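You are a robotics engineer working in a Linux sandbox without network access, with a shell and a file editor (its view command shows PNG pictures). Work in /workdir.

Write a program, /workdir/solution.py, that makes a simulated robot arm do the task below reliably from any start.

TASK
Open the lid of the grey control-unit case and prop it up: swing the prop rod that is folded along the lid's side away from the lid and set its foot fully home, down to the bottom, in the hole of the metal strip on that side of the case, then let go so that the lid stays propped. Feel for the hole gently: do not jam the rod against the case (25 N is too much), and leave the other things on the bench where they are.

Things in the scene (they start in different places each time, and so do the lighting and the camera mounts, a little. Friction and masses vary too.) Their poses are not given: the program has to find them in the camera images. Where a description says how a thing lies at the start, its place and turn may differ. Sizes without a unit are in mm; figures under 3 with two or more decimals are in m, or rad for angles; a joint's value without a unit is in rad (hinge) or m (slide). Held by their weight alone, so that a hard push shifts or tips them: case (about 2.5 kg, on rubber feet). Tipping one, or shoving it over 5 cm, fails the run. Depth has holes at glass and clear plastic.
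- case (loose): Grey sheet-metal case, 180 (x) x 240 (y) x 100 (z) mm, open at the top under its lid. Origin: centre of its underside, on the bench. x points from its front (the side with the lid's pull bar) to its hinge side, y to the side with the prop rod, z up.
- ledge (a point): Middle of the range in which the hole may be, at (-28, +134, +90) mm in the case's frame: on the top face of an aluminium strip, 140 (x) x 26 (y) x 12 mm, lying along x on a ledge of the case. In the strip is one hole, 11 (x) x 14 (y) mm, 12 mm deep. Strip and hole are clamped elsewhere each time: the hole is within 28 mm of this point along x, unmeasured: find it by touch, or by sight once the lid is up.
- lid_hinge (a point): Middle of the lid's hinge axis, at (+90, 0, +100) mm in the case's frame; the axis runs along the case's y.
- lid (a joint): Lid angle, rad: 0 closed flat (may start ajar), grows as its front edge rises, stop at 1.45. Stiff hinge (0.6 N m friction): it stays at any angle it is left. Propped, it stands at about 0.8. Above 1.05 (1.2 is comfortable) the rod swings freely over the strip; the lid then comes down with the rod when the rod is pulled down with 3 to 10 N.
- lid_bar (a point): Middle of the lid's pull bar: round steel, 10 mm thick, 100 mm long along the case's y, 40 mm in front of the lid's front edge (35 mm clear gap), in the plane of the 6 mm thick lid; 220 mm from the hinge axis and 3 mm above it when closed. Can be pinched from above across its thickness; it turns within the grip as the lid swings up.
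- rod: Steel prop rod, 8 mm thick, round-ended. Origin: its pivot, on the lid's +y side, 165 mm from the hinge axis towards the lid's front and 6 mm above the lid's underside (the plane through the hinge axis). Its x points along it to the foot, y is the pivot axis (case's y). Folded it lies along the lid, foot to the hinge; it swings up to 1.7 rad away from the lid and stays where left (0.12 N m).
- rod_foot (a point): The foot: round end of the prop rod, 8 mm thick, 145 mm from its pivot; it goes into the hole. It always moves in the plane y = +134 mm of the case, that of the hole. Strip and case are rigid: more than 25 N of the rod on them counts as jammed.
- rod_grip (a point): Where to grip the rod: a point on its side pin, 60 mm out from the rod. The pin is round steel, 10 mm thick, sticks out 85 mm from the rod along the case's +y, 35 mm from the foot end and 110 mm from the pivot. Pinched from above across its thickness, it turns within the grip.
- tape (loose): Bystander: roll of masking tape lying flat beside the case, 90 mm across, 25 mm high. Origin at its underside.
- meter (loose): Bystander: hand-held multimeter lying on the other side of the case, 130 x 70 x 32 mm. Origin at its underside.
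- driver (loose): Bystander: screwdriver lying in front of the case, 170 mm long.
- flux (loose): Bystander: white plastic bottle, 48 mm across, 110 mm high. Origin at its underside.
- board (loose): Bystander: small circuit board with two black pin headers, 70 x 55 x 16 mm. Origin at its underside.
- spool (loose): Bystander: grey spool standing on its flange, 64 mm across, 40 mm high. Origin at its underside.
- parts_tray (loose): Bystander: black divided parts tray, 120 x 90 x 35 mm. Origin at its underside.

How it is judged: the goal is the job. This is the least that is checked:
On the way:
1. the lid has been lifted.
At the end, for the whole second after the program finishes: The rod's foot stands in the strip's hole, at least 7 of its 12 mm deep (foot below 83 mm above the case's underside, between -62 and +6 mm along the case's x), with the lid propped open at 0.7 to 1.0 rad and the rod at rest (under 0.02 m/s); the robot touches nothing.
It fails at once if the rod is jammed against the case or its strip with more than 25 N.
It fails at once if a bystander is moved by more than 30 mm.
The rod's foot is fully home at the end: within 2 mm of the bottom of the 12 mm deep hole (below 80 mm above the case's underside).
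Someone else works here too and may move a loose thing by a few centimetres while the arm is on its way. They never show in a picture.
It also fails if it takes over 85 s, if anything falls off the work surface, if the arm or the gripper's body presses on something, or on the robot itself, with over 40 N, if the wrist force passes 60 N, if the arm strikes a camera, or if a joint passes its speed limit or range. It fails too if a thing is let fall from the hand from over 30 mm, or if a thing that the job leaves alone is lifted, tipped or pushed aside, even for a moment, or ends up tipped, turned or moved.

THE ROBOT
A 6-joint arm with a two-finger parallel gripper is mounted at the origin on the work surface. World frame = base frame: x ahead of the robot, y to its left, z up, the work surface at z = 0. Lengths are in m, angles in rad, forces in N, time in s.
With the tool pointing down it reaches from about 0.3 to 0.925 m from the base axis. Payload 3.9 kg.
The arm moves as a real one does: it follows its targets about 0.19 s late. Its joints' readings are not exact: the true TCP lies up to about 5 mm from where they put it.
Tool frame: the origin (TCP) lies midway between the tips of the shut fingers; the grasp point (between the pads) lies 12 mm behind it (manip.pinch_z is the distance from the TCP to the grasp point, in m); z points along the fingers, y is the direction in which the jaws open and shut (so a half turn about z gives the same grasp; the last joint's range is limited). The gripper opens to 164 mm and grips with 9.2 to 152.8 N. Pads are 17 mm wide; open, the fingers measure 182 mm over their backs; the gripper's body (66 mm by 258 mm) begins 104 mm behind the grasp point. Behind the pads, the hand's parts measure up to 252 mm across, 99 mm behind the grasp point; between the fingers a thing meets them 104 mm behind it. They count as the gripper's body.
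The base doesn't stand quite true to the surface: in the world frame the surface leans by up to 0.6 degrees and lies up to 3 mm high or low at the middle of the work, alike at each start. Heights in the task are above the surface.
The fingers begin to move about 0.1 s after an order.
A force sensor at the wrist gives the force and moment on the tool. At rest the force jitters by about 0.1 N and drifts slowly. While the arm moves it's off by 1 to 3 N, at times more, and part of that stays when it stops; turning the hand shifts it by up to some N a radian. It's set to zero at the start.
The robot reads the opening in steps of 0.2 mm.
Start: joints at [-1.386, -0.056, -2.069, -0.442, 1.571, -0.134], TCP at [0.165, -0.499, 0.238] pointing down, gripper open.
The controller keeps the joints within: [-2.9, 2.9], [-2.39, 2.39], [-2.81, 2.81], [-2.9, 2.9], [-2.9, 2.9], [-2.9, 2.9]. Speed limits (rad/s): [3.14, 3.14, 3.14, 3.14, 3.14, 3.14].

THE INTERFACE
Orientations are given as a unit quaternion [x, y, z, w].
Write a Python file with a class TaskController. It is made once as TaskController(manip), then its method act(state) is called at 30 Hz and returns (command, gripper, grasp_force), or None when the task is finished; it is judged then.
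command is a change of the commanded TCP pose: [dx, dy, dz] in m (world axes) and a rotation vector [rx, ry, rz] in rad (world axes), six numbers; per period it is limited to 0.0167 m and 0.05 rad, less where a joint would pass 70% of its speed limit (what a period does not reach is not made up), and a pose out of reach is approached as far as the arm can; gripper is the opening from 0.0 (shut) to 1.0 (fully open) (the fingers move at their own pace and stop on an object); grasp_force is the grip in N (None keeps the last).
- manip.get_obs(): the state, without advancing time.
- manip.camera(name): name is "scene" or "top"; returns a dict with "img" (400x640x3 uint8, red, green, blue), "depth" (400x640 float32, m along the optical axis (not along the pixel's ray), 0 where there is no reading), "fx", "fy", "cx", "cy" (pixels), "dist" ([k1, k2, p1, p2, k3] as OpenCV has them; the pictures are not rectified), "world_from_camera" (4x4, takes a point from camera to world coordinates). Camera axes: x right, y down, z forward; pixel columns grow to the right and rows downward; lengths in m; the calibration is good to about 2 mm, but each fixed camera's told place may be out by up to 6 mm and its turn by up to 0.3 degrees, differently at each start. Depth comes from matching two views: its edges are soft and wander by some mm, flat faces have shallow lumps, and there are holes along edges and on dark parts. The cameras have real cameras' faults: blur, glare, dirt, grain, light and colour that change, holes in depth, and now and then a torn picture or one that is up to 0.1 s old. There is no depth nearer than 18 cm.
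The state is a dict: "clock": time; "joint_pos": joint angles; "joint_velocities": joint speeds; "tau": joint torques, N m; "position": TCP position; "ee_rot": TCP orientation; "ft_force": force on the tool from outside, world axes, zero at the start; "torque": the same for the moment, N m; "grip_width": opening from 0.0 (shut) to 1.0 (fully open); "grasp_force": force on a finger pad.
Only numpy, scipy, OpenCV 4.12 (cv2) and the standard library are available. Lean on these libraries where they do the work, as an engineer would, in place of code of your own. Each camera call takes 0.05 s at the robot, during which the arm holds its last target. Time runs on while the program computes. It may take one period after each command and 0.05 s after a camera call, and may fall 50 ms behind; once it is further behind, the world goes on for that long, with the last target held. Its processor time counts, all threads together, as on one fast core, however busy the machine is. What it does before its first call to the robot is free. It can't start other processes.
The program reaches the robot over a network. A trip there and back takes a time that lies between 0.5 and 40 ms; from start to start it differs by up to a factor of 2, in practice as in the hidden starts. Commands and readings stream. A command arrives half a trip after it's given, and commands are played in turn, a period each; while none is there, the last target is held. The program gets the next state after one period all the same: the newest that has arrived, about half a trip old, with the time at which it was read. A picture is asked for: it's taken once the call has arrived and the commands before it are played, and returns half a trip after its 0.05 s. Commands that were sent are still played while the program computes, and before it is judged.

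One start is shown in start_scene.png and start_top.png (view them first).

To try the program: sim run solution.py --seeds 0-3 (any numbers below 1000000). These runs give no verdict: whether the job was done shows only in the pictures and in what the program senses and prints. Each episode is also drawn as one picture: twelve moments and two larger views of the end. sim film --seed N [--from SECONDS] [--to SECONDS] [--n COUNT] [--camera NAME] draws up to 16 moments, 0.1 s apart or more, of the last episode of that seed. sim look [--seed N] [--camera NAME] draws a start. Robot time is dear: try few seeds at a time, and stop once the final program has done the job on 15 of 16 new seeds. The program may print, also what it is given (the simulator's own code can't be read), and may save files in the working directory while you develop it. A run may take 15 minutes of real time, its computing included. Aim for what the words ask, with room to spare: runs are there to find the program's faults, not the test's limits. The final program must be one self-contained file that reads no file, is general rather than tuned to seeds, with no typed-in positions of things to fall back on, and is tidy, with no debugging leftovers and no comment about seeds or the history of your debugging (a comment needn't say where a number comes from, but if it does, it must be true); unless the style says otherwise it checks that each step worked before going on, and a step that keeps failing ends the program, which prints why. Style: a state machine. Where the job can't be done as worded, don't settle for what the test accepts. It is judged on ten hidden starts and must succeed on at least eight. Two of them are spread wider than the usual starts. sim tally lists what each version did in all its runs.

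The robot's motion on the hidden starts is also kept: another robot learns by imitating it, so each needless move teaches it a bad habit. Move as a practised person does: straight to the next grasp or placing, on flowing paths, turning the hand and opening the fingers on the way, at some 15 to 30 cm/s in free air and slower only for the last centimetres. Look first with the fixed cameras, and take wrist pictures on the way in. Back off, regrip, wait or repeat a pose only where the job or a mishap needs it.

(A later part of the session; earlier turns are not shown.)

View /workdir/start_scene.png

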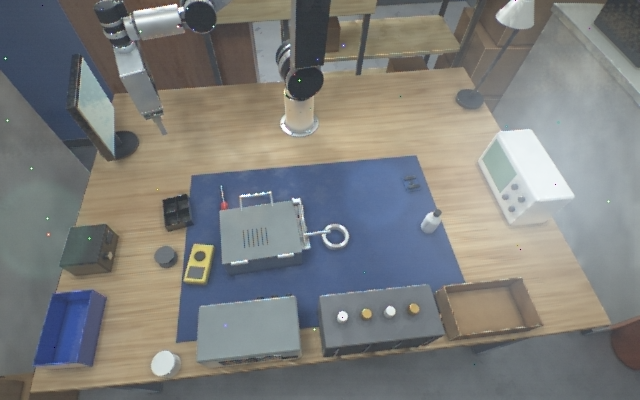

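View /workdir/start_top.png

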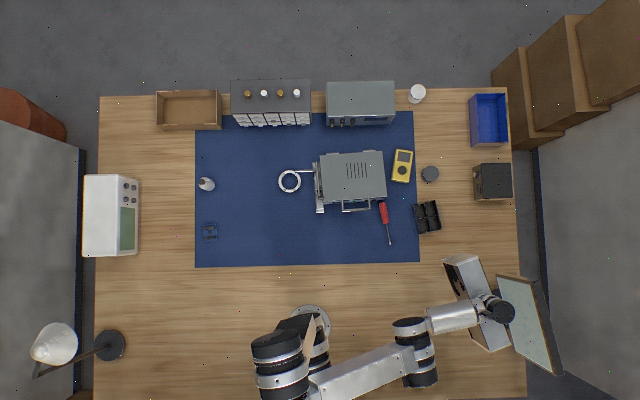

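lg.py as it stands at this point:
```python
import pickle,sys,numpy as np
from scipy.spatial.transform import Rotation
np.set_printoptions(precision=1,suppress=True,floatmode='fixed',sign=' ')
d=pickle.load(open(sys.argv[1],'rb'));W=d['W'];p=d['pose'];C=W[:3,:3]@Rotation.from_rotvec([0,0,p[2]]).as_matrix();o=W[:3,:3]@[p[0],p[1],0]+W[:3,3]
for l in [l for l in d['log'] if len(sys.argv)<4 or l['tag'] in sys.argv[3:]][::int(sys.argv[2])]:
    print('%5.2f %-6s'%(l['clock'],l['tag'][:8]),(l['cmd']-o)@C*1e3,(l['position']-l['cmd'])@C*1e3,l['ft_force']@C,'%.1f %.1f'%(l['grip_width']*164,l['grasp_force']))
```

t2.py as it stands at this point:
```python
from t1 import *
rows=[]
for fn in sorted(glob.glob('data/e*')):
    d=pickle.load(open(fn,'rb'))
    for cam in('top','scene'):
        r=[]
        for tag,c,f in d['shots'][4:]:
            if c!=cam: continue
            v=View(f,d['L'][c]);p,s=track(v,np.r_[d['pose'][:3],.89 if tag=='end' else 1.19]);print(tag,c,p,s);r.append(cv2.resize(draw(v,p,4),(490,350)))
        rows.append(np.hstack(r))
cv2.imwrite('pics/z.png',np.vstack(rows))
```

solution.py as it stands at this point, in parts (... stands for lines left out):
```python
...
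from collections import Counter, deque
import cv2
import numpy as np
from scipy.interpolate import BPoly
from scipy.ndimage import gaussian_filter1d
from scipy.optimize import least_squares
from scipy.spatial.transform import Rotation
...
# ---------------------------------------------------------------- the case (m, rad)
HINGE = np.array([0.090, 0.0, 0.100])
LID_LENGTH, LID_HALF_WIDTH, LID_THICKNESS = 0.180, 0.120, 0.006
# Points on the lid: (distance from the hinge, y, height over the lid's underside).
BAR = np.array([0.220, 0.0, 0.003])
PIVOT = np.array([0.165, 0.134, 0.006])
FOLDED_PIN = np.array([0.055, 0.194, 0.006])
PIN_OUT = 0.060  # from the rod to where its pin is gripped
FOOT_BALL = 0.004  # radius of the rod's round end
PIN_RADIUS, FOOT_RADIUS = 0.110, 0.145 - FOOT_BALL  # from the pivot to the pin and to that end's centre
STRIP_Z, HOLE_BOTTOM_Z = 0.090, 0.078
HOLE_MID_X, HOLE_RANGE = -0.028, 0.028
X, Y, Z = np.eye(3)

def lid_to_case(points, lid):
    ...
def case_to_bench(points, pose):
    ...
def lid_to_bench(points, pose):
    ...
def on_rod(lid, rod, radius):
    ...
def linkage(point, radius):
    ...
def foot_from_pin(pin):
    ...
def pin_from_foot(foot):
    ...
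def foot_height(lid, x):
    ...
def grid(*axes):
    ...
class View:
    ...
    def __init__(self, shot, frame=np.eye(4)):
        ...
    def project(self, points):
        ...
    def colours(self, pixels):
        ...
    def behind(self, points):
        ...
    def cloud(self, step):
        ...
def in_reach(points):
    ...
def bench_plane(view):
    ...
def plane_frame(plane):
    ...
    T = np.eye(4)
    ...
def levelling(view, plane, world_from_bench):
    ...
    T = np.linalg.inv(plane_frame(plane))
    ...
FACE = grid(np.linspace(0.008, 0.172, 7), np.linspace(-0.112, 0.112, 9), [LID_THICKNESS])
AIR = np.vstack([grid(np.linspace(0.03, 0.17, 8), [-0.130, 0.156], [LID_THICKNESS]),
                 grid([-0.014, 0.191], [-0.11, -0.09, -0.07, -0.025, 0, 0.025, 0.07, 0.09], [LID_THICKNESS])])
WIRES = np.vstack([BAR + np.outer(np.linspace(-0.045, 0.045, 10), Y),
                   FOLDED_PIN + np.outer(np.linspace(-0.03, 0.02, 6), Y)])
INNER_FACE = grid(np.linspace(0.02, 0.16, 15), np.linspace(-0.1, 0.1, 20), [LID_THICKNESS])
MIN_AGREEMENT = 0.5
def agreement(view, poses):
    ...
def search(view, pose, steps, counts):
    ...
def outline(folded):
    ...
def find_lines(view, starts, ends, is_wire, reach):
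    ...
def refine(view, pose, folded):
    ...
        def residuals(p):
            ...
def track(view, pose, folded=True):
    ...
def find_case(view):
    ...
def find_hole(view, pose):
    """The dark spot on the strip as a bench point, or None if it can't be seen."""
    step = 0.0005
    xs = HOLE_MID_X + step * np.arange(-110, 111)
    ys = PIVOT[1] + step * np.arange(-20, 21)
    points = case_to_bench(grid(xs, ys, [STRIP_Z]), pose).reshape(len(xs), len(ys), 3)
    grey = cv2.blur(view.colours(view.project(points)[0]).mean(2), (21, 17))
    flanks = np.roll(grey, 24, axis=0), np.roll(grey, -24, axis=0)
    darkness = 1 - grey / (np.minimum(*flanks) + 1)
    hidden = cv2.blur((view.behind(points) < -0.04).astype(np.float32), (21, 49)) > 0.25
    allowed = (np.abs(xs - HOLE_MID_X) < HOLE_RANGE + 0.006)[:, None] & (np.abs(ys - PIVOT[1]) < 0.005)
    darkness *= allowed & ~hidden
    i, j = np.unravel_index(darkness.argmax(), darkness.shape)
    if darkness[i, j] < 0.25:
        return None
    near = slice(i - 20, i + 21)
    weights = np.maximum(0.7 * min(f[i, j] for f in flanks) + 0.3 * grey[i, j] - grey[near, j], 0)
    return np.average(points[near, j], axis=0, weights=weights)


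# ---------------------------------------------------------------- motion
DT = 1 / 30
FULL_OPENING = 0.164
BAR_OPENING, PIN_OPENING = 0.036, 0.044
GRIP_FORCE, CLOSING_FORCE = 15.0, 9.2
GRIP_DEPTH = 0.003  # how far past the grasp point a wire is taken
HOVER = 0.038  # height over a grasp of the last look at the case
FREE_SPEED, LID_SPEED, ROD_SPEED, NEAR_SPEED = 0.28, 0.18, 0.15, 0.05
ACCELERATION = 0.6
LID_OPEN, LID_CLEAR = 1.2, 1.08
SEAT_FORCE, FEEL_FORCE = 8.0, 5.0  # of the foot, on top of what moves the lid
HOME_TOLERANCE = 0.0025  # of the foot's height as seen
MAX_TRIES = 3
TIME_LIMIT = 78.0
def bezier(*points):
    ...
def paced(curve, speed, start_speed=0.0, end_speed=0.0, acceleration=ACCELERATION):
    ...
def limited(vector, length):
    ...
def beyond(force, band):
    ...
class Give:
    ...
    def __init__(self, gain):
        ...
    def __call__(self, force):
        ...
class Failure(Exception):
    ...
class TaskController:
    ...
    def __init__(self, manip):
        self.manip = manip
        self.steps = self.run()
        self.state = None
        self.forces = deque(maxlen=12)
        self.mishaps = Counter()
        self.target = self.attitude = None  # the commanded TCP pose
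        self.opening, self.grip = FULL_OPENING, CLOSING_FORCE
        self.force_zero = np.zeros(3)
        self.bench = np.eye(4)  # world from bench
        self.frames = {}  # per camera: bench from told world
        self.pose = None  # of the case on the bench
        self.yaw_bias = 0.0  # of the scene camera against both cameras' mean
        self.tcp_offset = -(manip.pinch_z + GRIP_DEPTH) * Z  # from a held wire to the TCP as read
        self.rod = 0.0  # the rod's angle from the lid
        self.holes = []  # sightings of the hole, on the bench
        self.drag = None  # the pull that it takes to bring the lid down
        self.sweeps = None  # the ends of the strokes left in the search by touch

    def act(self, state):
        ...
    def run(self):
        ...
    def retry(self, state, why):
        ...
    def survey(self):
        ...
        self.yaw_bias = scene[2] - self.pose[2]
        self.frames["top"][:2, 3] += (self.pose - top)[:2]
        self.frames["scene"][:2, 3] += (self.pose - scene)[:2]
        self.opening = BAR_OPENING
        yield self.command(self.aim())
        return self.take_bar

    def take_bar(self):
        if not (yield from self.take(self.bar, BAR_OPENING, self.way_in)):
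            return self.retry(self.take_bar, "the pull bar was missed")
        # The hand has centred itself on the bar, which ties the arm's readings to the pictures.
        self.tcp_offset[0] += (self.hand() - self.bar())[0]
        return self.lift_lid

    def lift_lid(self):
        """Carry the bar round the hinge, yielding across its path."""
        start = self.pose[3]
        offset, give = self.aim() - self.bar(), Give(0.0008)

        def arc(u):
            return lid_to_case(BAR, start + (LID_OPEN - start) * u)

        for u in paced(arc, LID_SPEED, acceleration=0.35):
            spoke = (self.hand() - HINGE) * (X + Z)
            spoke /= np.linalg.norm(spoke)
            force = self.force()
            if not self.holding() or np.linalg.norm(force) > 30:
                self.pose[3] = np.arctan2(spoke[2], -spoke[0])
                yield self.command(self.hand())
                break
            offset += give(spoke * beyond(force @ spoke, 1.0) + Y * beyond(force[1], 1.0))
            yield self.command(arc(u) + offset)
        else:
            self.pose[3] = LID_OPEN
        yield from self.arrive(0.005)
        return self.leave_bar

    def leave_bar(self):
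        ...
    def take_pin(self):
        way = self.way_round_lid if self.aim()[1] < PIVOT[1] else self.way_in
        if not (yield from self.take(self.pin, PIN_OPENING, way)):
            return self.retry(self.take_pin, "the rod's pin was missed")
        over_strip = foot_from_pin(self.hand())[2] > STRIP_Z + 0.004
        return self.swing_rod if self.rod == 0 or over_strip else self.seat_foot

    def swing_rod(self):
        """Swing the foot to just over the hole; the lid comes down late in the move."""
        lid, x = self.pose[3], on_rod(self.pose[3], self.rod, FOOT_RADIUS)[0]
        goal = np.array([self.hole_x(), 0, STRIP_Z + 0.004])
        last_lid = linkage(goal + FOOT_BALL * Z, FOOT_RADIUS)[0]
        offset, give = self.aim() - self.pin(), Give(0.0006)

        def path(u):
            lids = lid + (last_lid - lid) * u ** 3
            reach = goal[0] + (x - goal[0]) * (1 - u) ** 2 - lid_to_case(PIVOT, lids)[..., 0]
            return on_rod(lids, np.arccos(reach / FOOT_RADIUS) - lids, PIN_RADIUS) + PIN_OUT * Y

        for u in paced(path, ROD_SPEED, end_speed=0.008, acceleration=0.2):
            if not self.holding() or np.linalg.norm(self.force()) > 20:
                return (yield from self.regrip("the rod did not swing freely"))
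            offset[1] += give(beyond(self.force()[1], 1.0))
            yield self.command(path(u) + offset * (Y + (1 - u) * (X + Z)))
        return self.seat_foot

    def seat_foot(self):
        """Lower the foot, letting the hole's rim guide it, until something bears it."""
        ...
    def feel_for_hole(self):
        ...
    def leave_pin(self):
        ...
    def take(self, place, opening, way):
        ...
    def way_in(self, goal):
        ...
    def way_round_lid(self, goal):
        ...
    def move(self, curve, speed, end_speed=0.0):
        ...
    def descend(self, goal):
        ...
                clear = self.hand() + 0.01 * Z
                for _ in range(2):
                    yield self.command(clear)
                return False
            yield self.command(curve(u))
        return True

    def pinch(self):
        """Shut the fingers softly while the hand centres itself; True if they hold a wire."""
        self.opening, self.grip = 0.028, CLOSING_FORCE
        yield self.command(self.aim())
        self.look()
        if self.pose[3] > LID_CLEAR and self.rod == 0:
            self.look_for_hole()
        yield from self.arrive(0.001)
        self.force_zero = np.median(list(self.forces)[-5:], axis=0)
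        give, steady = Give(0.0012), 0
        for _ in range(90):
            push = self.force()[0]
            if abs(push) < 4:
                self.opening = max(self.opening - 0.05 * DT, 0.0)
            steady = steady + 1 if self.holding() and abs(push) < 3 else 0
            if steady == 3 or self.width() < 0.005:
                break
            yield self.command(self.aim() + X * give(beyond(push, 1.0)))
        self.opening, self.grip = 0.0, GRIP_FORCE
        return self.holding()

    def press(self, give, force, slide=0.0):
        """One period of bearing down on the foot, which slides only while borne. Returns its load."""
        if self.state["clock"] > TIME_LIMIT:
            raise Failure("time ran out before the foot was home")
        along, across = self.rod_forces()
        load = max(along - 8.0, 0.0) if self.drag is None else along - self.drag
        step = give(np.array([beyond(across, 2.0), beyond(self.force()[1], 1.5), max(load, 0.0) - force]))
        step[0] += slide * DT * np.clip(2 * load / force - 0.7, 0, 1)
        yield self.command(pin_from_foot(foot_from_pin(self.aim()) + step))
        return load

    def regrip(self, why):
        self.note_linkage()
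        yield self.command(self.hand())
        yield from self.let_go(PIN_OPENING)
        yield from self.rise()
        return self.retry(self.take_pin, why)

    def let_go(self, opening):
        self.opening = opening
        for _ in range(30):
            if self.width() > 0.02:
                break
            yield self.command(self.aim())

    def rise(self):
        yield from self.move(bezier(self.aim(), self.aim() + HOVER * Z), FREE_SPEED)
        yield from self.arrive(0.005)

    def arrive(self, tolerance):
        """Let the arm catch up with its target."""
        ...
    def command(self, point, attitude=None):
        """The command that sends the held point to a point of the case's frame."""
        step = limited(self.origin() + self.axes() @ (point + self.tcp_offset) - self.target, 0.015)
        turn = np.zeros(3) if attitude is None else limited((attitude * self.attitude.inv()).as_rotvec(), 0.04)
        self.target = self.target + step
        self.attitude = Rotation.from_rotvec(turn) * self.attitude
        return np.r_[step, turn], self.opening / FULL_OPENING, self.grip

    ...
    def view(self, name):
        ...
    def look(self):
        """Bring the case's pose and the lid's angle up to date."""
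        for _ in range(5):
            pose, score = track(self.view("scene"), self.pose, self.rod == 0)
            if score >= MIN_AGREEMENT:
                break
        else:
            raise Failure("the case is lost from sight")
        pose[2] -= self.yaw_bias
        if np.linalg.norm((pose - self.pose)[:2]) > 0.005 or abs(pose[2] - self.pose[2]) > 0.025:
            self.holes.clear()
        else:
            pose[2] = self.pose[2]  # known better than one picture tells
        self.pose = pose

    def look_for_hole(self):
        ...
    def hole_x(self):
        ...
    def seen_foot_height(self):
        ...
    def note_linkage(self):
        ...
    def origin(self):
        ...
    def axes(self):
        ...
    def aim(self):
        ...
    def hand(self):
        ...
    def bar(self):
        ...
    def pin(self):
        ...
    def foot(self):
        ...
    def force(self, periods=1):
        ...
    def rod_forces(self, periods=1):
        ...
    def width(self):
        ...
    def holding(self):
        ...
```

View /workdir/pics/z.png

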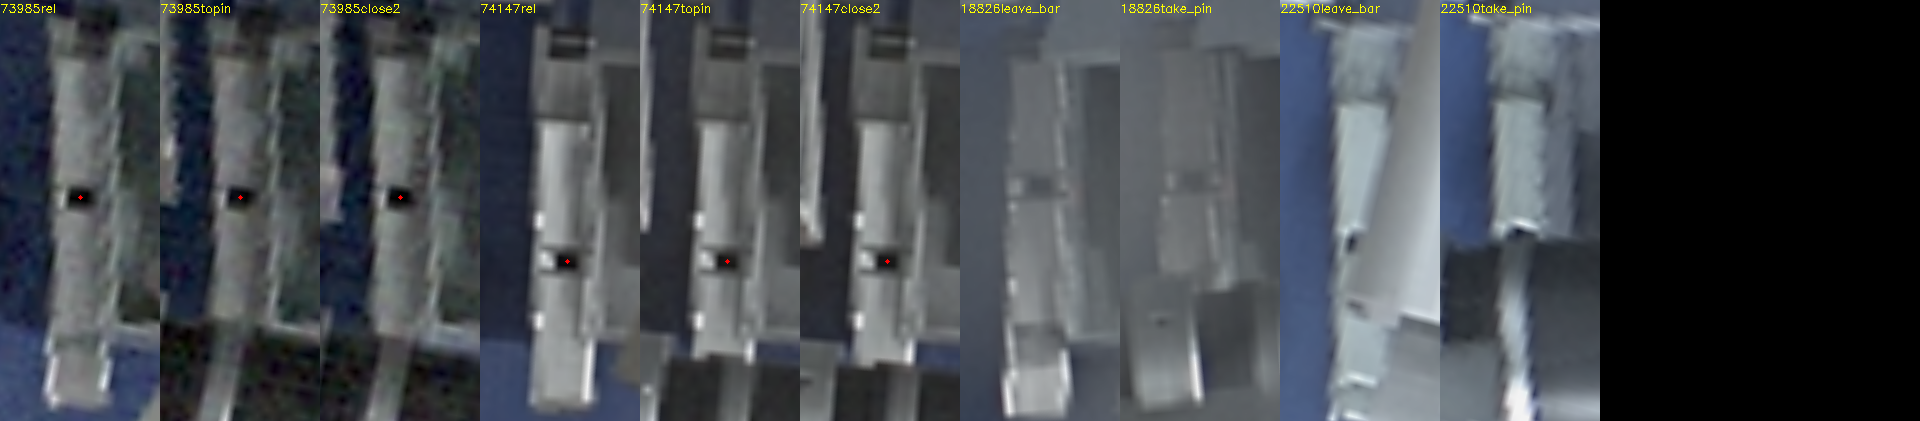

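```bash
cd /workdir; cat > t4.py <<'E'
from solution import *
import pickle,glob,sys
ims=[]
for fn in sys.argv[1:]:
    d=pickle.load(open(fn,'rb'));pose=d['pose'];W=d['W']
    C=W[:3,:3]@Rotation.from_rotvec([0,0,pose[2]]).as_matrix();o=W[:3,:3]@[pose[0],pose[1],0]+W[:3,3]
    l=[l for l in d['log'] if l['tag'] in('end','seat_foot')][-1];h=(l['position']-o)@C+[0,0,.0165];print(h)
    for sh in d['shots']:
        if sh[0] not in('end','seat_foot'):continue
        v=View(sh[2],d['L'][sh[1]])
        P=case_to_bench(grid(h[0]+np.arange(100,-100,-1)*.00025,np.arange(860,460,-1)*.00025,[h[2]]),pose).reshape(200,-1,3)
        im=np.ascontiguousarray(v.colours(v.project(P)[0])[...,::-1].astype(np.uint8));im[100,::5]=(0,0,255)
        cv2.putText(im,fn[-9:-4]+sh[1],(0,12),0,.4,(0,255,255));ims.append(im)
    l=[l for l in d['log'] if l['tag'] in('lift','lift_lid')][0];h=(l['position']-o)@C+[0,0,.0145]
    for sh in d['shots'][:2]:
        v=View(sh[2],d['L'][sh[1]])
        P=case_to_bench(grid(h[0]+np.arange(100,-100,-1)*.00025,np.arange(300,-100,-1)*.00025,[h[2]]),pose).reshape(200,-1,3)
        im=np.ascontiguousarray(v.colours(v.project(P)[0])[...,::-1].astype(np.uint8));im[100,::5]=(0,0,255)
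        cv2.putText(im,fn[-9:-4]+sh[1]+' bar',(0,12),0,.4,(0,255,255));ims.append(im)
    while len(ims)%4: ims.append(ims[0]*0)
cv2.imwrite('pics/z.png',np.vstack([np.hstack(ims[i:i+4]) for i in range(0,len(ims),4)]))
E
python3 t4.py data/e* data/r*; python3 lg.py data/r1799215718826.pkl 1 take_bar | tail -9;python3 lg.py data/r1799215722510.pkl 1 take_bar | tail -9; python3 lg.py data/r1799215722510.pkl 1 take_pin | tail -6; python3 lg.py data/r1799215722510.pkl 3 feel_for_hole
```

View /workdir/pics/z.png

```text
[-0.02529904  0.19336924  0.12348826]
[-0.02457331  0.19370736  0.12339462]
[-0.00774305  0.19521078  0.11238543]
[-0.02956596  0.1918934   0.11201639]
 3.79 take_bar [-125.1    0.6  117.4] [ 0.1 -0.2  0.3] [-0.0  0.1 -0.1] 18.1 0.0
 3.83 take_bar [-125.1    0.6  117.4] [ 0.1 -0.2  0.2] [-0.0  0.1 -0.1] 16.3 0.0
 3.86 take_bar [-123.5    0.6  117.4] [-1.2 -0.1  0.4] [10.7 -1.8 -5.4] 14.8 4.8
 3.89 take_bar [-123.7    0.6  117.4] [-0.9  0.1  0.4] [ 7.3 -0.5 -5.6] 13.2 3.6
 3.92 take_bar [-123.5    0.6  117.4] [-1.0  0.1  0.4] [ 6.8 -0.1 -4.1] 11.4 3.7
 3.96 take_bar [-123.0    0.6  117.4] [-1.3  0.2  0.3] [ 8.1  0.1 -2.4] 9.9 4.2
 3.99 take_bar [-123.4    0.6  117.4] [-1.0  0.2  0.2] [ 4.4  0.6  0.1] 9.6 9.2
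 4.03 take_bar [-123.6    0.6  117.4] [-0.8  0.2 -0.0] [ 2.3  0.9  0.5] 9.6 9.2
 4.06 take_bar [-123.7    0.6  117.4] [-0.6  0.2 -0.2] [-0.0  1.1  1.0] 9.6 9.2
 4.34 take_bar [-126.4   -0.5  101.3] [ 0.0 -0.2  0.3] [ 0.0  0.2 -0.1] 18.1 0.0
 4.38 take_bar [-126.4   -0.5  101.3] [ 0.0 -0.2  0.2] [ 0.1  0.3 -0.0] 16.3 0.0
 4.41 take_bar [-124.8   -0.5  101.3] [-1.3 -0.1  0.3] [10.4 -1.3 -4.7] 14.8 4.9
 4.44 take_bar [-125.0   -0.5  101.3] [-0.9  0.0  0.5] [ 6.9 -0.7 -4.7] 13.2 3.6
 4.47 take_bar [-124.7   -0.5  101.3] [-1.1  0.1  0.4] [ 7.5 -0.7 -3.4] 11.4 4.0
 4.51 take_bar [-124.3   -0.5  101.3] [-1.4  0.2  0.4] [ 8.1 -0.6 -2.0] 9.9 4.2
 4.54 take_bar [-124.8   -0.5  101.3] [-0.8  0.3  0.3] [ 3.2 -1.3  0.8] 9.6 9.2
 4.58 take_bar [-125.1   -0.5  101.3] [-0.5  0.2  0.1] [ 0.8 -0.9  1.1] 9.6 9.2
 4.61 take_bar [-125.1   -0.5  101.3] [-0.5  0.2 -0.1] [-0.2 -0.6  1.1] 9.6 9.2
 9.87 take_pin [  76.2  192.3  138.7] [ 0.0 -0.3  0.3] [ 0.1  0.1  0.2] 16.3 0.0
 9.90 take_pin [  76.2  192.3  138.7] [ 0.0 -0.3  0.2] [ 0.0  0.1  0.2] 14.8 0.0
 9.93 take_pin [  76.0  192.3  138.7] [ 0.2 -0.3  0.2] [-1.8  0.0  2.0] 13.0 0.9
 9.97 take_pin [  76.0  192.3  138.7] [ 0.2 -0.3  0.2] [-2.0 -0.0  1.9] 11.4 1.0
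10.00 take_pin [  76.0  192.3  138.7] [ 0.3 -0.3  0.2] [-1.8 -0.0  2.2] 9.9 3.6
10.03 take_pin [  75.9  192.3  138.7] [ 0.3 -0.3  0.2] [-1.9 -0.1  2.4] 9.6 9.2
12.77 feel_for [ -0.6 191.9 107.6] [ 0.8  0.1  0.9] [-2.4 -2.0 11.4] 9.4 15.0
12.87 feel_for [ -1.5 191.9 107.9] [ 1.6  0.2  0.6] [-1.8 -2.0 11.6] 9.4 15.0
12.97 feel_for [ -2.3 191.8 108.3] [ 2.3  0.2  0.1] [ 0.9 -1.8 12.0] 9.4 15.0
13.07 feel_for [ -3.1 191.8 108.1] [ 2.6  0.2  0.4] [ 3.0 -1.5  9.1] 9.4 15.0
13.17 feel_for [ -3.9 191.8 108.1] [ 2.6  0.1  0.3] [ 3.1 -0.7  9.2] 9.4 15.0
13.27 feel_for [ -4.6 191.8 108.1] [ 2.6  0.1  0.4] [ 3.7 -0.0  8.6] 9.4 15.0
13.37 feel_for [ -5.4 191.8 108.1] [ 2.6  0.1  0.4] [ 3.7  0.1  8.9] 9.4 15.0
13.47 feel_for [ -6.3 191.8 108.1] [ 2.6  0.1  0.4] [ 3.6  0.0  8.9] 9.4 15.0
13.57 feel_for [ -7.0 191.8 108.1] [ 2.6  0.1  0.4] [ 3.8  0.3  8.9] 9.4 15.0
13.67 feel_for [ -7.8 191.8 108.0] [ 2.6  0.1  0.5] [ 4.2  0.5  8.6] 9.4 15.0
13.77 feel_for [ -8.6 191.8 108.0] [ 2.7  0.1  0.5] [ 4.4  0.6  8.4] 9.4 15.0
13.87 feel_for [ -9.4 191.8 107.9] [ 2.7  0.1  0.6] [ 4.5  0.9  8.3] 9.4 15.0
13.97 feel_for [-10.3 191.8 107.9] [ 2.7  0.1  0.5] [ 4.0  1.2  8.4] 9.4 15.0
14.07 feel_for [-11.0 191.8 107.9] [ 2.7  0.1  0.5] [ 4.2  0.6  8.7] 9.4 15.0
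14.17 feel_for [-11.8 191.8 107.9] [ 2.7  0.1  0.4] [ 4.3  0.5  9.1] 9.4 15.0
14.27 feel_for [-12.6 191.8 107.9] [ 2.7  0.1  0.4] [ 4.3  0.5  8.5] 9.4 15.0
14.37 feel_for [-13.5 191.8 107.8] [ 2.7  0.1  0.5] [ 3.8  0.6  8.3] 9.4 15.0
14.47 feel_for [-14.4 191.8 107.7] [ 2.8  0.1  0.5] [ 4.2  1.1  7.9] 9.4 15.0
14.57 feel_for [-15.2 191.8 107.6] [ 2.8  0.1  0.5] [ 4.0  0.8  8.0] 9.4 15.0
14.67 feel_for [-16.1 191.8 107.6] [ 2.8  0.1  0.5] [ 4.1  0.6  8.0] 9.4 15.0
14.77 feel_for [-16.9 191.8 107.5] [ 2.8  0.1  0.5] [ 4.3  0.6  8.2] 9.4 15.0
14.87 feel_for [-17.8 191.8 107.5] [ 2.8  0.1  0.5] [ 3.8  0.6  8.3] 9.4 15.0
14.97 feel_for [-18.7 191.8 107.5] [ 2.8  0.1  0.5] [ 4.0  0.5  8.4] 9.4 15.0
15.07 feel_for [-19.5 191.8 107.4] [ 2.8  0.1  0.4] [ 3.9  0.6  8.2] 9.4 15.0
15.17 feel_for [-20.4 191.8 107.4] [ 2.8  0.1  0.5] [ 3.9  0.3  8.0] 9.4 15.0
15.27 feel_for [-21.3 191.8 107.3] [ 2.8  0.1  0.5] [ 3.9  0.9  7.9] 9.4 15.0
15.37 feel_for [-22.2 191.8 107.2] [ 2.8  0.1  0.5] [ 4.3  0.1  8.2] 9.4 15.0
15.47 feel_for [-23.1 191.8 107.2] [ 2.8  0.1  0.4] [ 3.9  0.3  8.2] 9.4 15.0
15.57 feel_for [-24.0 191.8 107.1] [ 2.9  0.1  0.5] [ 4.0  0.6  7.8] 9.4 15.0
15.67 feel_for [-25.0 191.8 107.0] [ 2.9  0.1  0.5] [ 3.5  0.6  7.7] 9.4 15.0
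15.77 feel_for [-26.0 191.8 106.8] [ 2.8  0.1  0.5] [ 2.3  1.1  7.2] 9.4 15.0
15.87 feel_for [-26.8 191.8 106.6] [ 2.2  0.1  0.2] [ 0.8  0.7  6.6] 9.4 15.0
15.97 feel_for [-26.9 191.8 105.8] [ 0.6  0.1 -0.0] [ 1.0  0.9  1.9] 9.4 15.0
16.07 feel_for [-27.1 191.8 105.3] [ 0.1  0.1  0.2] [ 1.9  1.1  1.4] 9.4 15.0
16.17 feel_for [-27.2 191.8 104.8] [ 0.1  0.1  0.6] [ 2.3  1.4  1.6] 9.4 15.0
16.27 feel_for [-27.3 191.8 104.3] [ 0.2  0.1  1.0] [ 2.3  1.5  1.5] 9.4 15.0
16.37 feel_for [-27.4 191.8 103.9] [ 0.3  0.1  1.4] [ 2.2  1.3  1.5] 9.4 15.0
```

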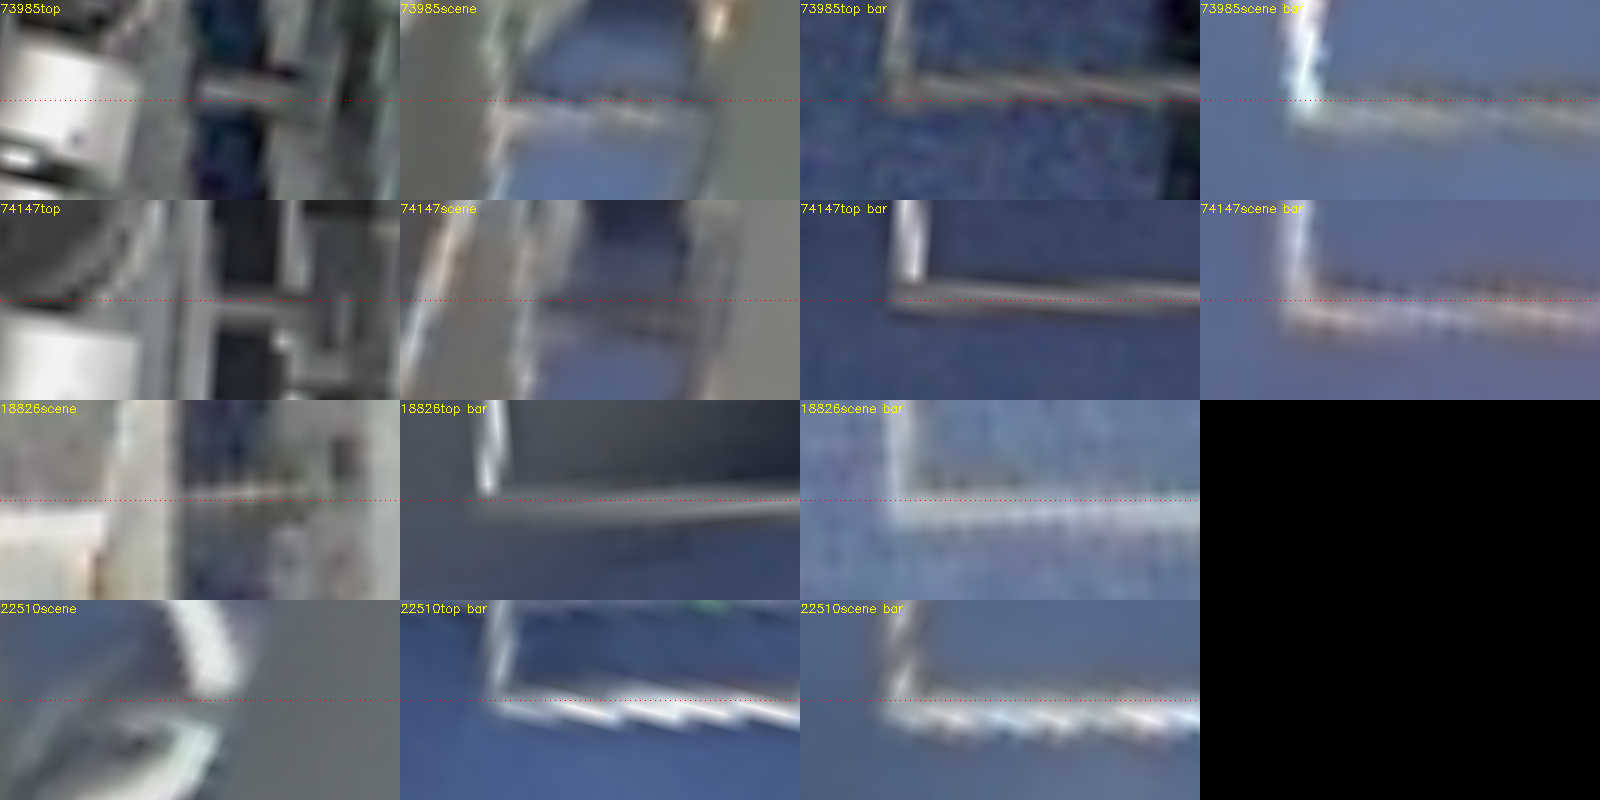

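```bash
cd /workdir; cat > t5.py <<'E'
from solution import *
import pickle,glob,sys
rows=[]
for fn in sys.argv[1:]:
    d=pickle.load(open(fn,'rb'));ims=[]
    pose=d['shots'][2][3] if len(d['shots'][2])>3 else d['pose']
    tops=[s for s in d['shots'] if s[1]=='top' and s[0] not in('app','topin','end')]
    for sh in tops:
        v=View(sh[2],d['L']['top'])
        P=case_to_bench(grid(np.arange(160,-300,-1)*.0005,np.arange(340,-280,-1)*.0005,[.09]),pose).reshape(460,-1,3)
        im=np.ascontiguousarray(v.colours(v.project(P)[0])[...,::-1].astype(np.uint8));im[[160,340,400],::5]=(0,0,255);ims.append(im)
    rows.append(np.hstack(ims))
cv2.imwrite('pics/z.png',np.vstack(rows))
E
python3 t5.py data/e*147.pkl data/r*
```

View /workdir/pics/z.png

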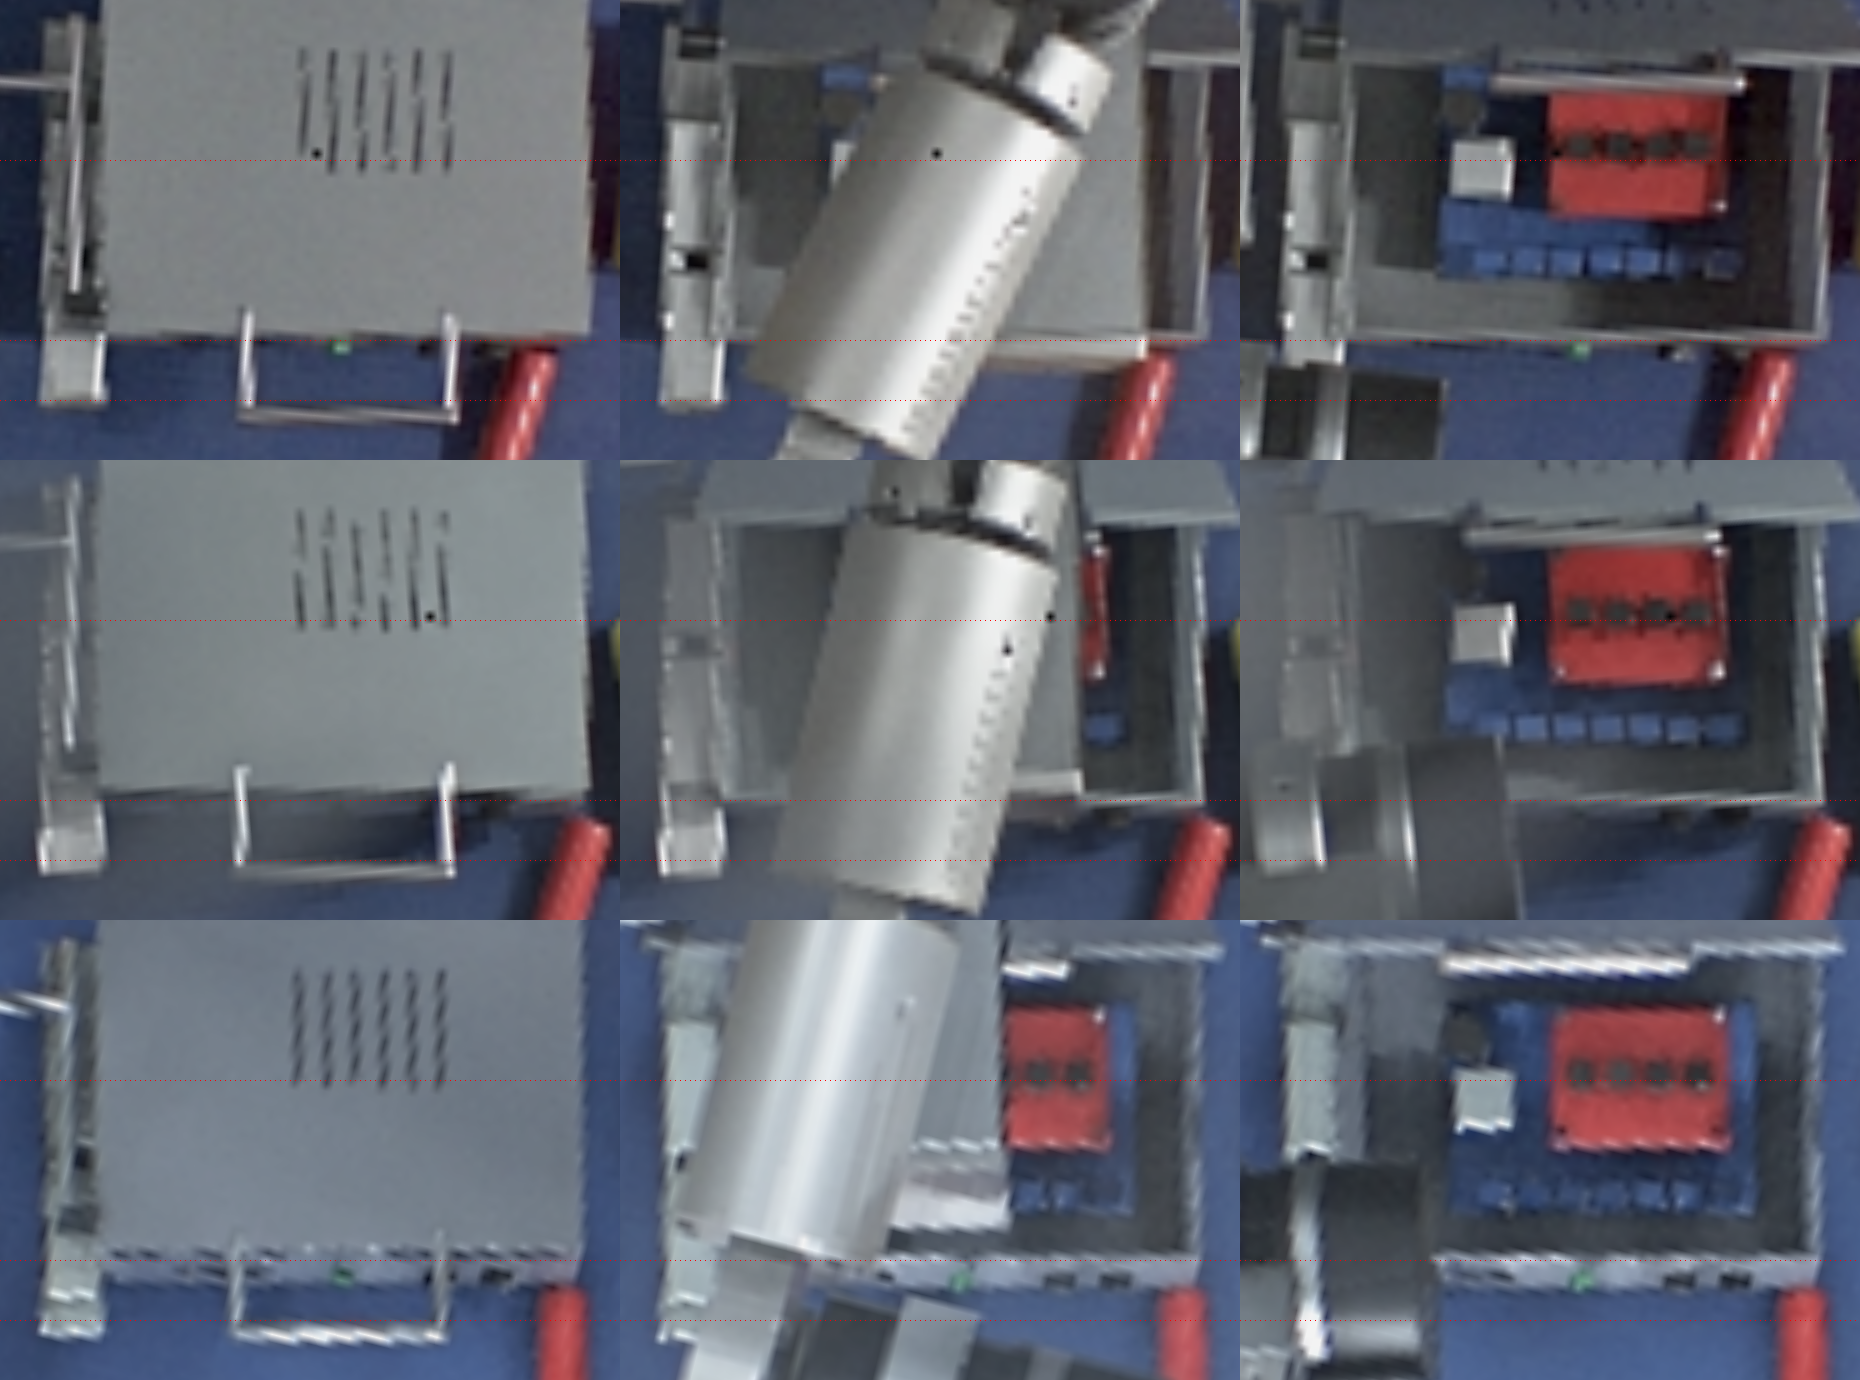

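```bash
cd /workdir; cat > ed.py <<'E'
s=open('solution.py').read()
def rep(a,b):
    global s
    assert s.count(a)==1,(s.count(a),a); s=s.replace(a,b)
def fn(name,new,nxt):
    global s
    i=s.index('    def %s('%name);j=s.index('    def %s('%nxt);s=s[:i]+new.lstrip('\n')+'\n'+s[j:]
def save(): open('solution.py','w').write(s); open('dbg.py','w').write(s+open('dbg_tail.py').read()); compile(s,'s','exec')
E
python3 - <<'E'
from ed import *
rep('''    darkness *= allowed & ~hidden
''','''    darkness *= allowed & ~hidden
    needed = 0.25 if (allowed & hidden).any() else 0.08  # a faint spot counts only if no darker can be hidden
''')
rep("darkness[i, j] < 0.25","darkness[i, j] < needed")
rep("grid(xs, ys, [STRIP_Z])","grid(xs, ys, [(STRIP_Z + HOLE_BOTTOM_Z) / 2])")
rep("GRIP_DEPTH = 0.003  # how far past the grasp point a wire is taken\n",
"""# Turning, the bar rolls down the pads and the pin up them: how far behind the grasp point each is taken.
BAR_DEPTH, PIN_DEPTH, PIN_CLIMB = 0.005, 0.002, 0.002
""")
rep("PIN_OUT = 0.060","WIRE_RADIUS = 0.005  # of the two \"wires\", the pull bar and the rod's pin\nPIN_OUT = 0.060")
rep("-(manip.pinch_z + GRIP_DEPTH) * Z","np.zeros(3)")
fn('take_bar','''
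    def take_bar(self):
        self.tcp_offset[2] = -self.manip.pinch_z - BAR_DEPTH
        if not (yield from self.take(self.bar, BAR_OPENING, self.way_in)):
            return self.retry(self.take_bar, "the pull bar was missed")
        # The bar is now midway between the fingers, which ties the arm's readings to the pictures.
        self.look()
        self.tcp_offset[0] += (self.hand() - self.bar())[0]
        return self.lift_lid
''','lift_lid')
rep('''        offset, give = self.aim() - self.bar(), Give(0.0008)

        def arc(u):
            return lid_to_case(BAR, start + (LID_OPEN - start) * u)
''','''        offset, outward, give = self.aim() - self.bar(), 0.0, Give(0.0009)

        def arc(u):
            turn = (LID_OPEN - start) * u
            return lid_to_case(BAR, start + turn) + np.multiply.outer(WIRE_RADIUS * turn, Z)
''')
rep('''            offset += give(spoke * beyond(force @ spoke, 1.0) + Y * beyond(force[1], 1.0))
            yield self.command(arc(u) + offset)
''','''            step = give(beyond(np.array([force @ spoke, force[1]]), 1.0))
            outward += step[0]
            offset[1] += step[1]
            yield self.command(arc(u) + offset + outward * spoke)
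''')
rep('''        way = self.way_round_lid if''','''        self.tcp_offset[2] = -self.manip.pinch_z - PIN_DEPTH
        way = self.way_round_lid if''')
rep('''        over_strip = foot_from_pin(self.hand())[2] > STRIP_Z + 0.004
        return self.swing_rod if self.rod == 0 or over_strip else self.seat_foot
''','''        return self.swing_rod if self.rod == 0 or self.foot()[2] > STRIP_Z + 0.008 else self.seat_foot
''')
fn('swing_rod','''
    def swing_rod(self):
        """Swing the foot to just over the hole. If the arm has hidden the hole, look on the way."""
        speed = 0.0
        if self.rod == 0 and not self.holes:
            speed = 0.07
            if not (yield from self.swing(HOLE_MID_X + HOLE_RANGE + 0.022, self.pose[3], 0.0, speed)):
                return (yield from self.regrip("the rod did not swing freely"))
            self.look_for_hole()
        self.tcp_offset[2] -= PIN_CLIMB
        x = self.hole_x()
        lid = linkage(np.array([x, 0, STRIP_Z + 0.005 + FOOT_BALL]), FOOT_RADIUS)[0]
        if not (yield from self.swing(x, lid, speed, 0.008)):
            return (yield from self.regrip("the rod did not swing freely"))
        return self.seat_foot
''','seat_foot')
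fn('pinch','''
    def pinch(self):
        """Shut the fingers softly while the hand centres itself; True if they hold a wire."""
        self.opening, self.grip = 0.026, CLOSING_FORCE
        yield self.command(self.aim())
        if self.pose[3] > LID_CLEAR and self.rod == 0:
            self.look_for_hole()
        yield from self.arrive(0.0015)
        self.force_zero = np.median(list(self.forces)[-7:], axis=0)
        give, steady, touched = Give(0.0009), 0, False
        for _ in range(75):
            push, step = self.force()[0], 0.0
            if self.holding():
                step = give(beyond(push, 1.0))
            elif abs(push) > 3 and not touched:
                touched, step = True, np.sign(push) * max(self.width() / 2 - WIRE_RADIUS, 0.0)
            if abs(push) < 3:
                self.opening = max(self.opening - 0.04 * DT, 0.0)
            steady = steady + 1 if self.holding() and abs(push) < 3 else 0
            if steady == 2 or self.width() < 0.005:
                break
            yield self.command(self.aim() + step * X)
        self.opening, self.grip = 0.0, GRIP_FORCE
        yield self.command(self.aim())
        return self.holding()

    def swing(self, foot_x, lid, start_speed, end_speed):
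        """Carry the foot to an x, the lid coming to its angle late in the move; False if hindered."""
        first_lid, first_x = self.pose[3], on_rod(self.pose[3], self.rod, FOOT_RADIUS)[0]
        offset, give = self.aim() - on_rod(first_lid, self.rod, PIN_RADIUS), Give(0.0006)

        def angles(u):
            lids = first_lid + (lid - first_lid) * u ** 3
            reach = foot_x + (first_x - foot_x) * (1 - u) ** 2 - lid_to_case(PIVOT, lids)[..., 0]
            return lids, np.arccos(reach / FOOT_RADIUS) - lids

        def path(u):
            return on_rod(*angles(u), PIN_RADIUS)

        for u in paced(path, ROD_SPEED, start_speed, end_speed, acceleration=0.2):
            if not self.holding() or np.linalg.norm(self.force()) > 20:
                return False
            offset[1] += give(beyond(self.force()[1], 1.0))
            yield self.command(path(u) + offset * (Y + (1 - u) * (X + Z)))
        self.pose[3], self.rod = angles(1.0)
        return True
''','press')
rep('''        if np.linalg.norm((pose - self.pose)[:2]) > 0.005 or abs(pose[2] - self.pose[2]) > 0.025:
            self.holes.clear()
        else:
            pose[2] = self.pose[2]  # known better than one picture tells
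''','''        shift, along = (pose - self.pose)[:2], self.axes()[:2, 0]
        if np.linalg.norm(shift) > 0.008 or abs(pose[2] - self.pose[2]) > 0.03:
            self.holes.clear()
        else:  # so small a turn or sideways shift is the picture's noise
            pose[:3] = self.pose[:3] + np.r_[along * (shift @ along), 0]
''')
save()
E
sim run dbg.py --seeds 0-3
```

```text
seed 0: ran (16.62 s, 0.08 s of it while the program computed)
  peaks (forces smoothed over 0.04 s; joint_speed as a share of its limit): {'wrist_N': 11.81, 'joint_speed': 0.29}
  printed:
    0.0 survey (prev peak 0.0)
    0.2 take_bar (prev peak 0.0)
       look 2.4 [ 0.4 -0.   0.   3.3] lid 0.132
       look 4.4 [-1.2  0.1  0.  -4.8] lid 0.127
    4.4 lift_lid (prev peak 9.1)
    6.4 leave_bar (prev peak 11.2)
       hole [555.9  26.9  84. ] -10.0
       look 6.5 [-0.1  0.   0.  14.2] lid 1.214
    6.7 take_pin (prev peak 3.7)
       look 8.2 [-1.   0.1  0.  -8.3] lid 1.206
       hole None -8.9
    9.9 swing_rod (prev peak 3.9)
    11.2 seat_foot (prev peak 7.7)
       look 14.4 [-0.2  0.   0.  16.9] lid 0.797
       SEEN 77.8 foot [ -8.3 193.8  76.1] aimerr 0.4 drag 3.8 off [  3.    0.  -15.5]
    14.4 leave_pin (prev peak 11.8)
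       look 15.3 [ 0.1 -0.   0.  15.5] lid 0.796
    The lid is propped at 0.80 rad.
    15.3 done (prev peak 11.9)
    /workdir/data/r1799216295585.pkl [ 552.  -106.8  -94.5  795.8]
seed 1: ran (17.23 s, 0.07 s of it while the program computed)
  peaks (forces smoothed over 0.04 s; joint_speed as a share of its limit): {'wrist_N': 12.44, 'joint_speed': 0.23}
  printed:
    0.0 survey (prev peak 0.0)
    0.2 take_bar (prev peak 0.1)
       look 2.9 [ 0.4  0.1  0.  -0.5] lid 0.059
       look 4.6 [-1.5 -0.3  0.   2.6] lid 0.061
    4.6 lift_lid (prev peak 10.6)
    6.7 leave_bar (prev peak 11.4)
       hole None 0.0
       look 6.7 [  0.    0.    0.  -13.1] lid 1.187
    6.9 take_pin (prev peak 4.1)
       look 8.5 [0.4 0.1 0.  1. ] lid 1.188
       hole None 0.0
    10.2 swing_rod (prev peak 4.0)
       hole [555.3 179.   84. ] -39.2
    11.9 seat_foot (prev peak 8.8)
       look 15.0 [-1.9 -0.4  0.  19. ] lid 0.794
       SEEN 77.7 foot [-36.5 193.9  75.6] aimerr 0.3 drag 3.8 off [  2.7   0.  -15.5]
    15.0 leave_pin (prev peak 12.4)
       look 15.9 [ 0.3  0.1  0.  16.8] lid 0.794
    The lid is propped at 0.79 rad.
    15.9 done (prev peak 12.4)
    /workdir/data/r1799216295573.pkl [623.2  56.4 233.9 793.7]
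seed 2: ran (16.42 s, 0.07 s of it while the program computed)
  peaks (forces smoothed over 0.04 s; joint_speed as a share of its limit): {'wrist_N': 11.66, 'joint_speed': 0.22}
  printed:
    0.0 survey (prev peak 0.0)
    0.2 take_bar (prev peak 0.1)
       look 2.3 [0.5 0.1 0.  4.9] lid 0.123
       look 4.3 [-0.3 -0.1  0.  -8.4] lid 0.115
    4.3 lift_lid (prev peak 11.4)
    6.2 leave_bar (prev peak 10.2)
       hole [553.  -11.3  84. ] -21.4
       look 6.3 [-0.7 -0.2  0.   4.7] lid 1.205
    6.5 take_pin (prev peak 4.9)
       look 8.1 [  0.    0.    0.  -12.7] lid 1.192
       hole [552.8 -11.4  84. ] -20.8
    9.7 swing_rod (prev peak 3.3)
    11.1 seat_foot (prev peak 7.8)
       look 14.2 [-1.6 -0.3  0.  17.5] lid 0.810
       SEEN 78.6 foot [-18.3 193.7  76.7] aimerr 0.4 drag 3.6 off [ -0.5   0.  -15.5]
    14.2 leave_pin (prev peak 11.5)
       look 15.1 [ 0.6  0.1  0.  17.3] lid 0.809
    The lid is propped at 0.81 rad.
    15.1 done (prev peak 11.5)
    /workdir/data/r1799216294022.pkl [ 600.8 -138.5  214.5  809.3]
seed 3: ran (16.51 s, 0.06 s of it while the program computed)
  peaks (forces smoothed over 0.04 s; joint_speed as a share of its limit): {'wrist_N': 10.74, 'joint_speed': 0.25}
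  printed:
    0.0 survey (prev peak 0.0)
    0.2 take_bar (prev peak 0.1)
       look 2.2 [ 0.1  0.   0.  -0.6] lid 0.063
       look 3.9 [-1.  -0.1  0.   1.1] lid 0.064
    3.9 lift_lid (prev peak 11.2)
    6.0 leave_bar (prev peak 10.5)
       hole [474.4 -12.3  84. ] -50.2
       look 6.0 [-0.7 -0.1  0.   2.5] lid 1.202
    6.2 take_pin (prev peak 4.6)
       look 7.8 [ 0.2  0.   0.  -7.7] lid 1.195
       hole [474.4 -12.3  84. ] -49.6
    9.4 swing_rod (prev peak 3.2)
    11.0 seat_foot (prev peak 7.1)
       look 14.2 [-1.4 -0.1  0.  19.4] lid 0.781
       SEEN 77.6 foot [-47.6 193.8  75.2] aimerr 0.3 drag 3.1 off [  1.7   0.  -15.5]
    14.2 leave_pin (prev peak 10.8)
       look 15.2 [-0.2 -0.   0.  21.6] lid 0.785
    The lid is propped at 0.78 rad.
    15.2 done (prev peak 10.5)
    /workdir/data/r1799216294894.pkl [ 536.3 -140.   105.4  784.6]
seed 0 drawn, picture: /workdir/pics/film_18_0.png
seed 1 drawn, picture: /workdir/pics/film_18_1.png
seed 2 drawn, picture: /workdir/pics/film_18_2.png
seed 3 drawn, picture: /workdir/pics/film_18_3.png
4 run
```

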